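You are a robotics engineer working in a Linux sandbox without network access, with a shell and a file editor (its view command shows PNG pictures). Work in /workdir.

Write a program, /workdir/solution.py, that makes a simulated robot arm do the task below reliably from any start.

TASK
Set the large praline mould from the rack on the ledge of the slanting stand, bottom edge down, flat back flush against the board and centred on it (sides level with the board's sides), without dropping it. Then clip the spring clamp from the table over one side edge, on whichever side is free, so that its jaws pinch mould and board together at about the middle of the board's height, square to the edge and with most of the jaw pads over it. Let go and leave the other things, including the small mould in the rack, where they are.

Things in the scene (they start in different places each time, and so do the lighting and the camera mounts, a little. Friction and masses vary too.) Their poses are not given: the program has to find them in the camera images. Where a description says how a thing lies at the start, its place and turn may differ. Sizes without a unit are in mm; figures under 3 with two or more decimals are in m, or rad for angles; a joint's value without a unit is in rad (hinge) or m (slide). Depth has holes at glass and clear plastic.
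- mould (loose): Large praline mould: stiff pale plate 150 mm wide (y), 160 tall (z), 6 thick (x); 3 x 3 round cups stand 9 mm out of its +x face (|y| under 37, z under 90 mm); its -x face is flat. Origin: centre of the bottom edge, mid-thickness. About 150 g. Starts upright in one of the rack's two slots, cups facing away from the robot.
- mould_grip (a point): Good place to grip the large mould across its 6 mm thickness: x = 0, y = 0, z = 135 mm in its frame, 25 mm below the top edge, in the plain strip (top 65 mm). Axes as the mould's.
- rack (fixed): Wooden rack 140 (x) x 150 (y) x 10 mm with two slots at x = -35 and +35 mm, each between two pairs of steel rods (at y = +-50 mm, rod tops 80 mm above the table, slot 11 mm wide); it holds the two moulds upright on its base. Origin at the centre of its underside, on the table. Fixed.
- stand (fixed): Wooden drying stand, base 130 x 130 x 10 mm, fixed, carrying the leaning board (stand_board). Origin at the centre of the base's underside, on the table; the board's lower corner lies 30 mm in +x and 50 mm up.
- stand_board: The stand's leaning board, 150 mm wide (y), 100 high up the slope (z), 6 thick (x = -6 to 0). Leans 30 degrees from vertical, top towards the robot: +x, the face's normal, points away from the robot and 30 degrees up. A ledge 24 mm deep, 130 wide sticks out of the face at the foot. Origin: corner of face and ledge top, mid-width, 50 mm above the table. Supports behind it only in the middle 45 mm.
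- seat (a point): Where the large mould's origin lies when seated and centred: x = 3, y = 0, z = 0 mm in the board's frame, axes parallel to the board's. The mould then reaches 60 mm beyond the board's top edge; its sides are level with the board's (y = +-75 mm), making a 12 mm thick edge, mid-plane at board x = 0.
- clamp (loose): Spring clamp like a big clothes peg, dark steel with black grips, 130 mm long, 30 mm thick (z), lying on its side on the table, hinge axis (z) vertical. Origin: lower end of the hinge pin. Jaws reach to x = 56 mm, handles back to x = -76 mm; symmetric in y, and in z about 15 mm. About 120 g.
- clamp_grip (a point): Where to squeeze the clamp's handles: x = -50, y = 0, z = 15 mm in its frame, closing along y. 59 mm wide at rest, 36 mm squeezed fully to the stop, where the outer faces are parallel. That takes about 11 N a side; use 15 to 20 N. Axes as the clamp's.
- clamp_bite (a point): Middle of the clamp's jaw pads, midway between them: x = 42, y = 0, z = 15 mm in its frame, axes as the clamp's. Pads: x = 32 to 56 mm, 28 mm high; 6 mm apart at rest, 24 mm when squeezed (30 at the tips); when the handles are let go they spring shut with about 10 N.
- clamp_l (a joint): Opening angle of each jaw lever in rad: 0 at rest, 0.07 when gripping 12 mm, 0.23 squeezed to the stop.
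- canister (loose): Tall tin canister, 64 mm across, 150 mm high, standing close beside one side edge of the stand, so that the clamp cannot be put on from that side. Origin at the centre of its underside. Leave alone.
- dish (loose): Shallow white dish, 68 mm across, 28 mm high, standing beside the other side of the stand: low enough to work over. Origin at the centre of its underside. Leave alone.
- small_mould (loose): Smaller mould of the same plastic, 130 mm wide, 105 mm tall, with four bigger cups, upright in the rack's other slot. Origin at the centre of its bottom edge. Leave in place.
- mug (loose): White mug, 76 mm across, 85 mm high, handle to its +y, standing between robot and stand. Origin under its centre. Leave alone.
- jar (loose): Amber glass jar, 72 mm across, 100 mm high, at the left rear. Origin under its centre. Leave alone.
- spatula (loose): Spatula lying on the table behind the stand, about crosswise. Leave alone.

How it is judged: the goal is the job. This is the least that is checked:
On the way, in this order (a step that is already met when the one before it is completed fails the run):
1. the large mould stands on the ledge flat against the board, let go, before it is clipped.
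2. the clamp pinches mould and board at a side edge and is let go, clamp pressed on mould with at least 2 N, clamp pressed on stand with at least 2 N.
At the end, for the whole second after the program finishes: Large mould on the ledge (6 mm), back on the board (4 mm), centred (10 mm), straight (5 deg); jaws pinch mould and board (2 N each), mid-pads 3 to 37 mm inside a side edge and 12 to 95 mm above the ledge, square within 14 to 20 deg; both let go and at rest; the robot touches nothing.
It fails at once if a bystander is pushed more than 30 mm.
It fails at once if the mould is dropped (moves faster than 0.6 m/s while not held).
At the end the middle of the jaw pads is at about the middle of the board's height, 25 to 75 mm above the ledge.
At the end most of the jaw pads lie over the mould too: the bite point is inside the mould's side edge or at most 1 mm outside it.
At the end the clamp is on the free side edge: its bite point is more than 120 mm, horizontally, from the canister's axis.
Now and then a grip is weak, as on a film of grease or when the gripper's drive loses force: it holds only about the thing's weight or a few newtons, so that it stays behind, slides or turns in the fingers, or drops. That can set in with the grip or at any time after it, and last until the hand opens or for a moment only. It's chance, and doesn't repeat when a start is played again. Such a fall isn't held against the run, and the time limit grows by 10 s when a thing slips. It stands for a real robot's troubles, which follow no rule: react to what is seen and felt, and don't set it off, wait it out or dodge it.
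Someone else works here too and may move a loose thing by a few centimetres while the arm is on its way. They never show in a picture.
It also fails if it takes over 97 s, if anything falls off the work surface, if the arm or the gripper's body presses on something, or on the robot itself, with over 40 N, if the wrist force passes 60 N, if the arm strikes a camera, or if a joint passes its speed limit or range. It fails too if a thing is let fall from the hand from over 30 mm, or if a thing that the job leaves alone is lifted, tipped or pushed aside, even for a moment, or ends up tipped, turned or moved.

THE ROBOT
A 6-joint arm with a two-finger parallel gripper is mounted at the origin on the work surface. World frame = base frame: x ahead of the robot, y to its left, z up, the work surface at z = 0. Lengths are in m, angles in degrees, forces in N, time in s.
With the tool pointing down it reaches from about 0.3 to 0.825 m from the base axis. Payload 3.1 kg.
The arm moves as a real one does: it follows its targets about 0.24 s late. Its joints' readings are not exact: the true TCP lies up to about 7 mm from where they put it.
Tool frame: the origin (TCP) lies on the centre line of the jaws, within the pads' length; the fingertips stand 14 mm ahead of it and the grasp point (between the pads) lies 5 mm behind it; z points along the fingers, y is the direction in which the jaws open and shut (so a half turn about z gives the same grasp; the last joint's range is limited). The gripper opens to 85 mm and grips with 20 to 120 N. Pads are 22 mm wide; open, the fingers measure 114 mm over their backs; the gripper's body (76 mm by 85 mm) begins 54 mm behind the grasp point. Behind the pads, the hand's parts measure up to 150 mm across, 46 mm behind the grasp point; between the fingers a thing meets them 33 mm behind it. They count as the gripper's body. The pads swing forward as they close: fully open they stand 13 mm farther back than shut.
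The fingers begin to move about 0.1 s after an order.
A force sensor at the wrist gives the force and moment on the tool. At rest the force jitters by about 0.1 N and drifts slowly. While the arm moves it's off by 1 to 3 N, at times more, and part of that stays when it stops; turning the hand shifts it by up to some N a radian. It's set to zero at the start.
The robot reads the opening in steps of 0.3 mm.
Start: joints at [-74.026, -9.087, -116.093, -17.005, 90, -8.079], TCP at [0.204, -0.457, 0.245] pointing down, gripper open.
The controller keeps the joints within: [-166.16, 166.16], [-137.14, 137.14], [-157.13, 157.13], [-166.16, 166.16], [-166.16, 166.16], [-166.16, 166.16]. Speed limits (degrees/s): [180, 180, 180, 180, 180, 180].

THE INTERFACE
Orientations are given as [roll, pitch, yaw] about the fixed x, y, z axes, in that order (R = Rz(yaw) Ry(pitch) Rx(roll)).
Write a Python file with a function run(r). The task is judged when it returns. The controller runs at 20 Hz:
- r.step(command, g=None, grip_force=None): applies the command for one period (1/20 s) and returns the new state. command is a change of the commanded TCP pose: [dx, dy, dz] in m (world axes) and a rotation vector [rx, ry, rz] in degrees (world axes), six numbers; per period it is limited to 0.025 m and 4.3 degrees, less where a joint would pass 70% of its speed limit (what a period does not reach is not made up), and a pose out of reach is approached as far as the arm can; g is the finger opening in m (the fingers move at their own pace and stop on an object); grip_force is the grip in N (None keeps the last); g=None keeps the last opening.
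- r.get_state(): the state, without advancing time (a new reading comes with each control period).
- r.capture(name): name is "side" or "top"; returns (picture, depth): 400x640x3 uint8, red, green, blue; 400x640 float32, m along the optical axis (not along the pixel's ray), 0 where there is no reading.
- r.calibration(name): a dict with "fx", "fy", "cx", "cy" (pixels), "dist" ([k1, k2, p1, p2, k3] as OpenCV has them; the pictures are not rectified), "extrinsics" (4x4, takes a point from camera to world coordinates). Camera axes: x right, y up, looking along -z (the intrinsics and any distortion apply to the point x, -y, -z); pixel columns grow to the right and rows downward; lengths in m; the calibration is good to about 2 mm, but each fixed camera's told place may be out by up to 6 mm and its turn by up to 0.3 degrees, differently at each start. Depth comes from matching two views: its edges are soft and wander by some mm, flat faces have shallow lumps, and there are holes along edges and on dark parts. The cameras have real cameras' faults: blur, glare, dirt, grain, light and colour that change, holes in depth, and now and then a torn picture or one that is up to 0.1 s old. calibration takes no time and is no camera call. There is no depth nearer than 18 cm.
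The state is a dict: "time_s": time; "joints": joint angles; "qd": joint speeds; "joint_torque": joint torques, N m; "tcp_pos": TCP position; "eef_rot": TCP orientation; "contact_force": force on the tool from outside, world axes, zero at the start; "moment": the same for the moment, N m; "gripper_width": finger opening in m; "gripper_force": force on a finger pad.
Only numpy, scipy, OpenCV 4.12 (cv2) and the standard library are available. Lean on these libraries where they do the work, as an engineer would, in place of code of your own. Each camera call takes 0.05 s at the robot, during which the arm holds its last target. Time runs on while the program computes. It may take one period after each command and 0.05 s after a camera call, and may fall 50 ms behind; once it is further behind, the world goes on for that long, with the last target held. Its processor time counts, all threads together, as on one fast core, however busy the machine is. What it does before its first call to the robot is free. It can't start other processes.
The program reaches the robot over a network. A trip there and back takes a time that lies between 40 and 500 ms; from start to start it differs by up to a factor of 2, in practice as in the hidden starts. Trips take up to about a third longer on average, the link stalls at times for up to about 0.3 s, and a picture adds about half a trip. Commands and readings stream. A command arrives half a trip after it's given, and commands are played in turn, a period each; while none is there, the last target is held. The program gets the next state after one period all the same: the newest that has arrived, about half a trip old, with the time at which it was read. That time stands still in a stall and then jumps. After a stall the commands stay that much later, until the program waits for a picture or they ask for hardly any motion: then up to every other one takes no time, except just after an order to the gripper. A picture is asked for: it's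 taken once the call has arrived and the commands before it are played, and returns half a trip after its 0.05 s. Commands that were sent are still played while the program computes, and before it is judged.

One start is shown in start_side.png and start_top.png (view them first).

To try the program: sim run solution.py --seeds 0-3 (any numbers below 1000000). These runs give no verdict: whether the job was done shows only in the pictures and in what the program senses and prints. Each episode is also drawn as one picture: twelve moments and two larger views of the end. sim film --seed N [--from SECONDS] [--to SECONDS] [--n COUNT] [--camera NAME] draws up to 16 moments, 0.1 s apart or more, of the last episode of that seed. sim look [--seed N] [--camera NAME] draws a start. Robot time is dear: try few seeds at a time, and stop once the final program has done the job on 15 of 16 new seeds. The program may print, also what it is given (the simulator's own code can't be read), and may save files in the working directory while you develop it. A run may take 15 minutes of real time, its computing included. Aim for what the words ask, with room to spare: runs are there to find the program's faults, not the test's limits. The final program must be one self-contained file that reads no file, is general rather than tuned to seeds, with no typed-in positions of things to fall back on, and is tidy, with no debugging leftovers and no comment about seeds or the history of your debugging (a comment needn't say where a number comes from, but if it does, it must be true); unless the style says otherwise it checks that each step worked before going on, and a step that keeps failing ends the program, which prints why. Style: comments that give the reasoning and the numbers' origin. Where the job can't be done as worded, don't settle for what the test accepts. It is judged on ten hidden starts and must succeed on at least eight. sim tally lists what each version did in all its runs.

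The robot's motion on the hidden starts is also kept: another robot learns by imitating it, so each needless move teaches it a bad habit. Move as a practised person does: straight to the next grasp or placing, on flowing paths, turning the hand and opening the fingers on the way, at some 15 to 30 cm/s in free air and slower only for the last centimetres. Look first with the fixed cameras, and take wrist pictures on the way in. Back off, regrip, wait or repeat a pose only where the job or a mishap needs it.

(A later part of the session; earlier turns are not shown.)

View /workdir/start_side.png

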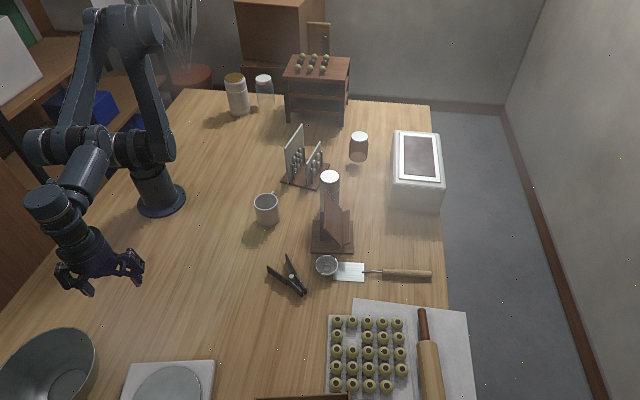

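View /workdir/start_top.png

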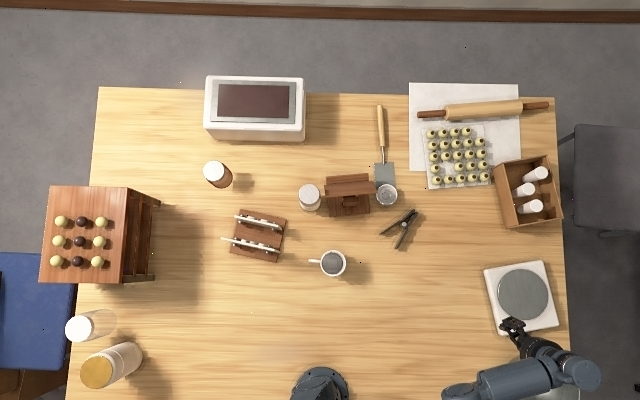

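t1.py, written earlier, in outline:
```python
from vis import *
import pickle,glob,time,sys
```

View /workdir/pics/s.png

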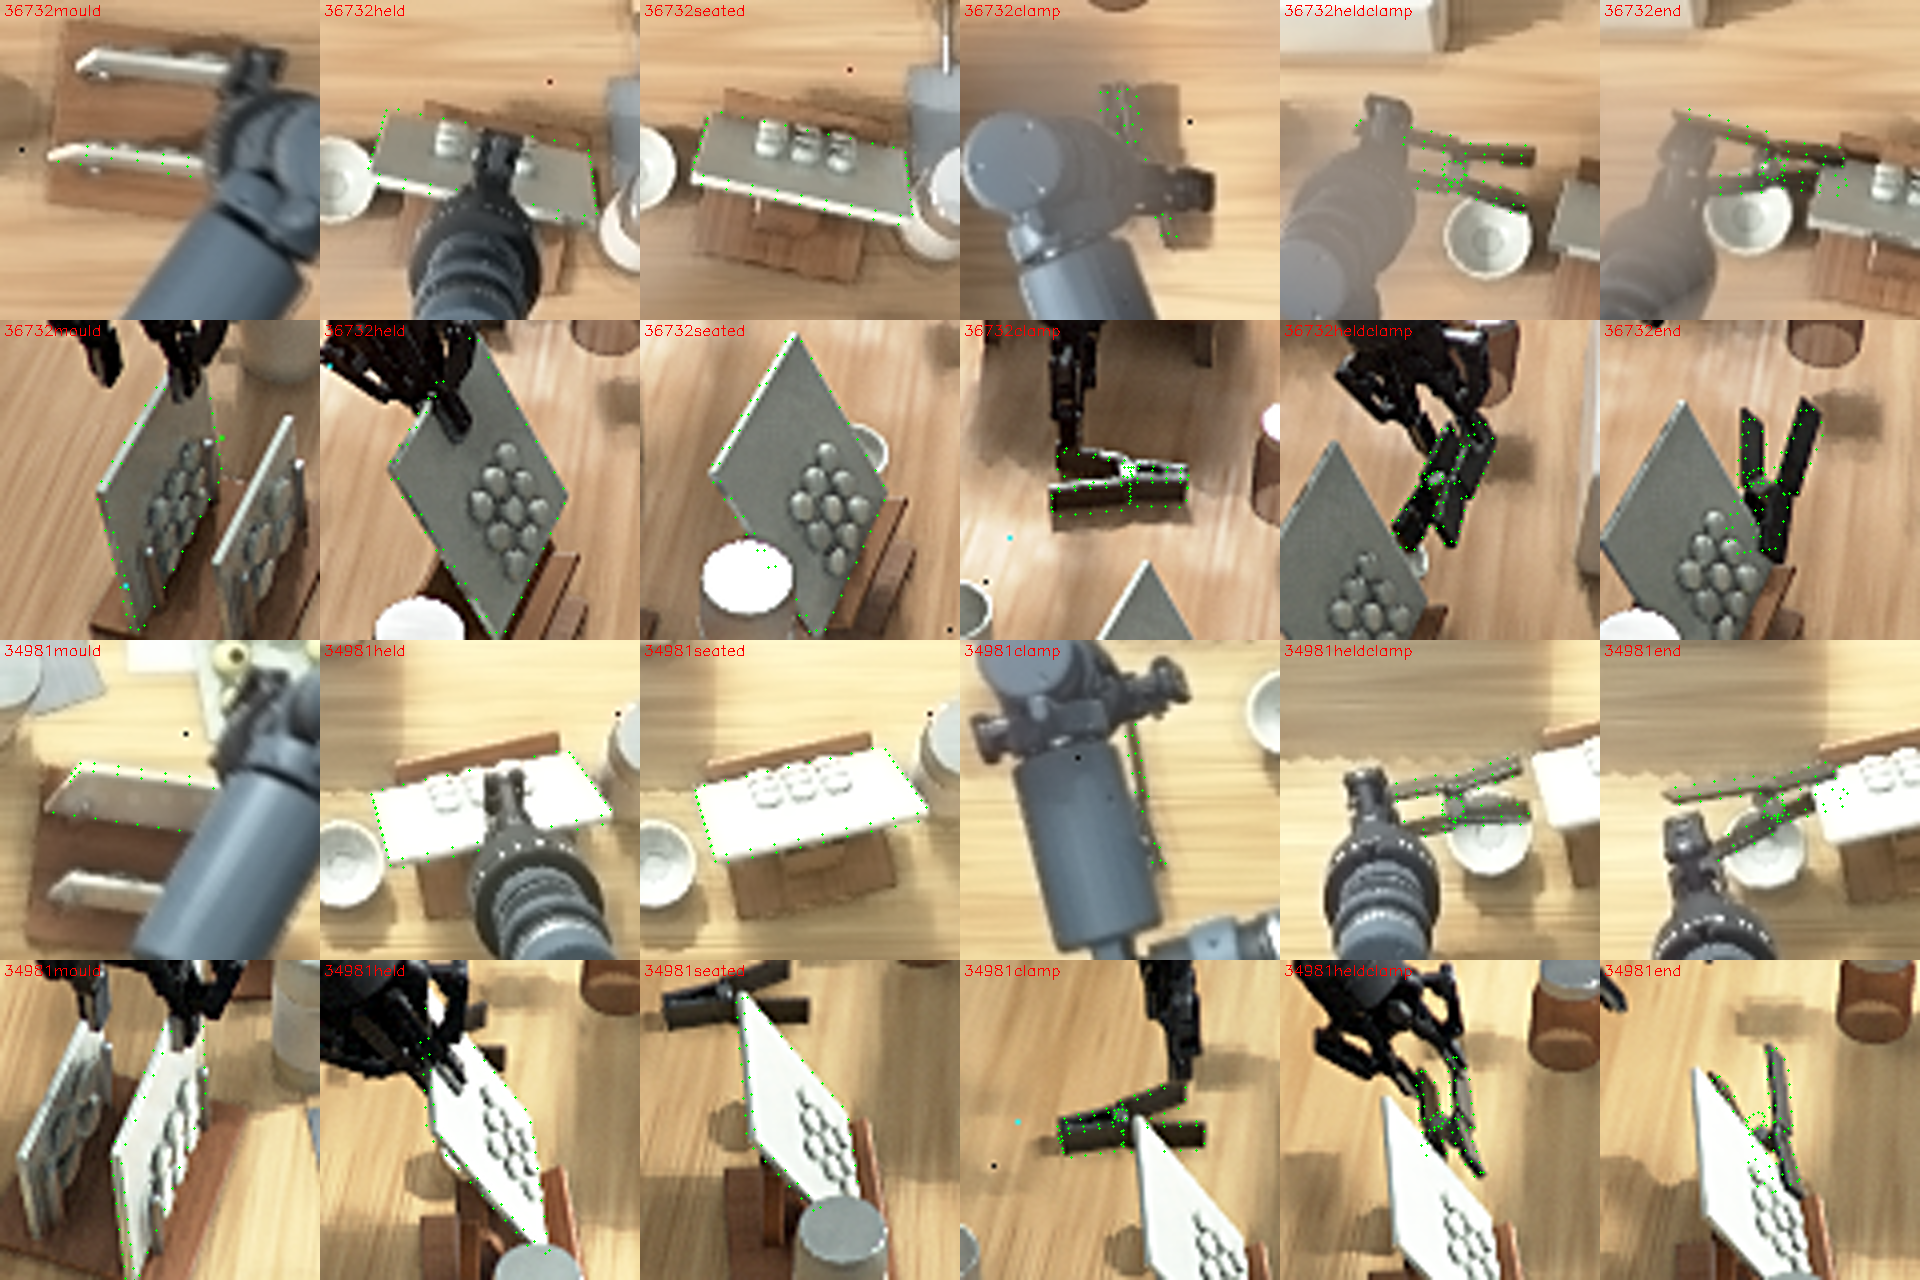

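```bash
cd /workdir; cat > t4.py <<'E'
from t1 import *
np.set_printoptions(suppress=True,precision=0,linewidth=200)
for f in sorted(glob.glob('data/c*.pkl')):
    d=pickle.load(open(f,'rb'))
    vs=[View(Camera(n,d[n+'_cal']),*d[n][0]) for n in ('top','side')]
    cl=[v.cloud() for v in vs]; Ht=height_map(cl[0]); H=height_map(np.vstack(cl))
    s1,S=find_stand(Ht); s2,C=find_canister(Ht,S); s3,M=find_mould(H,S,C); s4,K=find_clamp(vs[0],Ht)
    M=M@shift(z=10); K=K@shift(x=10); Rk=find_rack(vs,H,M)
    S,M,Rk,K=register(vs,[(STAND,S,flat(7,3)),(MOULD,M,flat(7,3)+[0,0,0,0,1*DEG,0]),(RACK,Rk,flat(7,3)),(CLAMP,K,flat(7,4))])
    free=-np.sign((inv(S)@C)[1,3]); sm=Rk@shift(-np.sign((inv(Rk)@M)[0,3])*35)
    e=apply(inv(S)@sm,np.array([[0,-.065,0],[0,.065,0]]))[:,:2]*[1e3,free*1e3]
    P=apply(inv(S),cl[0]); P=P[(P[:,2]>.06)&(P[:,2]<.2)&(P[:,1]*free>.11)&(P[:,1]*free<.24)&(abs(P[:,0])<.14)]
    print(f[5:12],free,'small',e.ravel(),'n',len(P),'S',twist(S)[[0,1,5]]*[1e3,1e3,57],'M',twist(M)[[0,1,5]]*[1e3,1e3,57],'K',twist(K)[[0,1,5]]*[1e3,1e3,57])
# kinematics
from scipy.optimize import least_squares
L=[s for k in('36732','34981') for _,_,s in pickle.load(open('runs/%s.pkl'%k,'rb'))['log'][::10]]
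def fk(q,p):
    q=np.radians(q); F=[pose((0,0,p[0]),(0,0,q[0]))]
    for t,r in (((0,0,0),(0,q[1],0)),((0,0,p[1]),(0,-q[2],0)),((0,0,p[2]),(0,q[3],0)),((0,p[3],p[4]),(0,0,0))): F.append(F[-1]@pose(t,r))
    return F
def res(p):
    return np.concatenate([fk(s['joints'],p)[-1][:3,3]+Rotation.from_euler('xyz',s['eef_rot'],degrees=True).as_matrix()[:,2]*p[5]-s['tcp_pos'] for s in L])
o=least_squares(res,[.2,.4,.4,.07,.15,.25]); print(o.x*1e3,abs(o.fun).max())
print('min wrist1 z',min(fk(s['joints'],o.x)[3][2,3] for s in L)); Q=np.array([s['joints'] for s in L]); print(Q.min(0),Q.max(0))
E
python3 t4.py
```

```text
c0_868. 1.0 small [-192. -258. -147. -136.] n 0 S [621. -24.  11.] M [ 564. -265.   -9.] K [ 516.  223. -156.]
c1_869. -1.0 small [-221.  360. -184.  235.] n 0 S [567.  74.   2.] M [ 444. -248.  -14.] K [461. 288.  40.]
c2_865. -1.0 small [-25. 381.  -4. 253.] n 0 S [518.  21. -10.] M [ 382. -268.  -19.] K [ 421.  236. -168.]
c3_866. 1.0 small [-119. -213. -131.  -84.] n 226 S [616. -85. -12.] M [ 394. -194.   -7.] K [525. 296.   5.]
c_34661 1.0 small [  -0. -419.  -44. -296.] n 327 S [603. 139.  -7.] M [ 472. -230.   13.] K [465. 215. -73.]
c_35087 -1.0 small [-37. 315. -27. 186.] n 273 S [629.   0. -10.] M [ 485. -218.  -14.] K [567. 271. -79.]
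c_35677 -1.0 small [-199. -308. -161. -433.] n 0 S [568. -45. -12.] M [405. 388. -29.] K [ 401. -219.   34.]
c_35723 -1.0 small [ -80. -220.  -70. -350.] n 0 S [623.  13.  -8.] M [522. 322. -12.] K [ 360. -331.   32.]
c_35976 -1.0 small [-173.  230. -164.  101.] n 335 S [ 605. -101.  -12.] M [ 472. -250.  -17.] K [583. 207.   5.]
c_36018 -1.0 small [-140.  355.  -95.  233.] n 1 S [558.  -5.   6.] M [ 404. -295.  -14.] K [437. 246.  91.]
c_36072 -1.0 small [-101.  255. -103.  125.] n 150 S [559. -81.  -4.] M [ 374. -255.   -3.] K [480. 281. 116.]
c_36940 -1.0 small [-134.  267. -130.  137.] n 114 S [603. -21.  -8.] M [ 377. -194.   -9.] K [443. 351.  50.]
c_37046 1.0 small [-203.  142. -182.  270.] n 0 S [589. -46. -10.] M [368. 228. -20.] K [ 526. -312.   -5.]
c_38096 1.0 small [-164.  171. -132.  296.] n 585 S [642.  49.  -1.] M [564. 264. -15.] K [ 558. -271.  -41.]
c_38176 -1.0 small [-118. -177.  -81. -302.] n 0 S [652.  16.   7.] M [458. 257. -11.] K [ 466. -276.   50.]
c_38338 -1.0 small [-216. -209. -259. -331.] n 0 S [526.  65. -11.] M [412. 388.   8.] K [ 456. -281. -125.]
c_38410 -1.0 small [-134.  429. -173.  305.] n 0 S [616. -13.  -8.] M [ 479. -343.    9.] K [448. 225. -64.]
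c_38662 -1.0 small [-212. -181. -309. -267.] n 0 S [612. 104. -12.] M [460. 422.  38.] K [ 366. -426.  -36.]
c_38693 -1.0 small [-36. 364. -47. 235.] n 5 S [587.  57. -11.] M [ 417. -217.   -7.] K [ 463.  404. -149.]
c_38782 -1.0 small [ -66. -242. -108. -365.] n 0 S [651.  24.   4.] M [613. 344.  22.] K [ 484. -278.   -8.]
[234. 338. 356.  70. 208. 219.] 1.2651979464095575e-10
min wrist1 z 0.18385474449283556
[ -74.  -23. -136. -101.   80.  -98.] [ 24.  37. -90. -10. 102. 107.]
```

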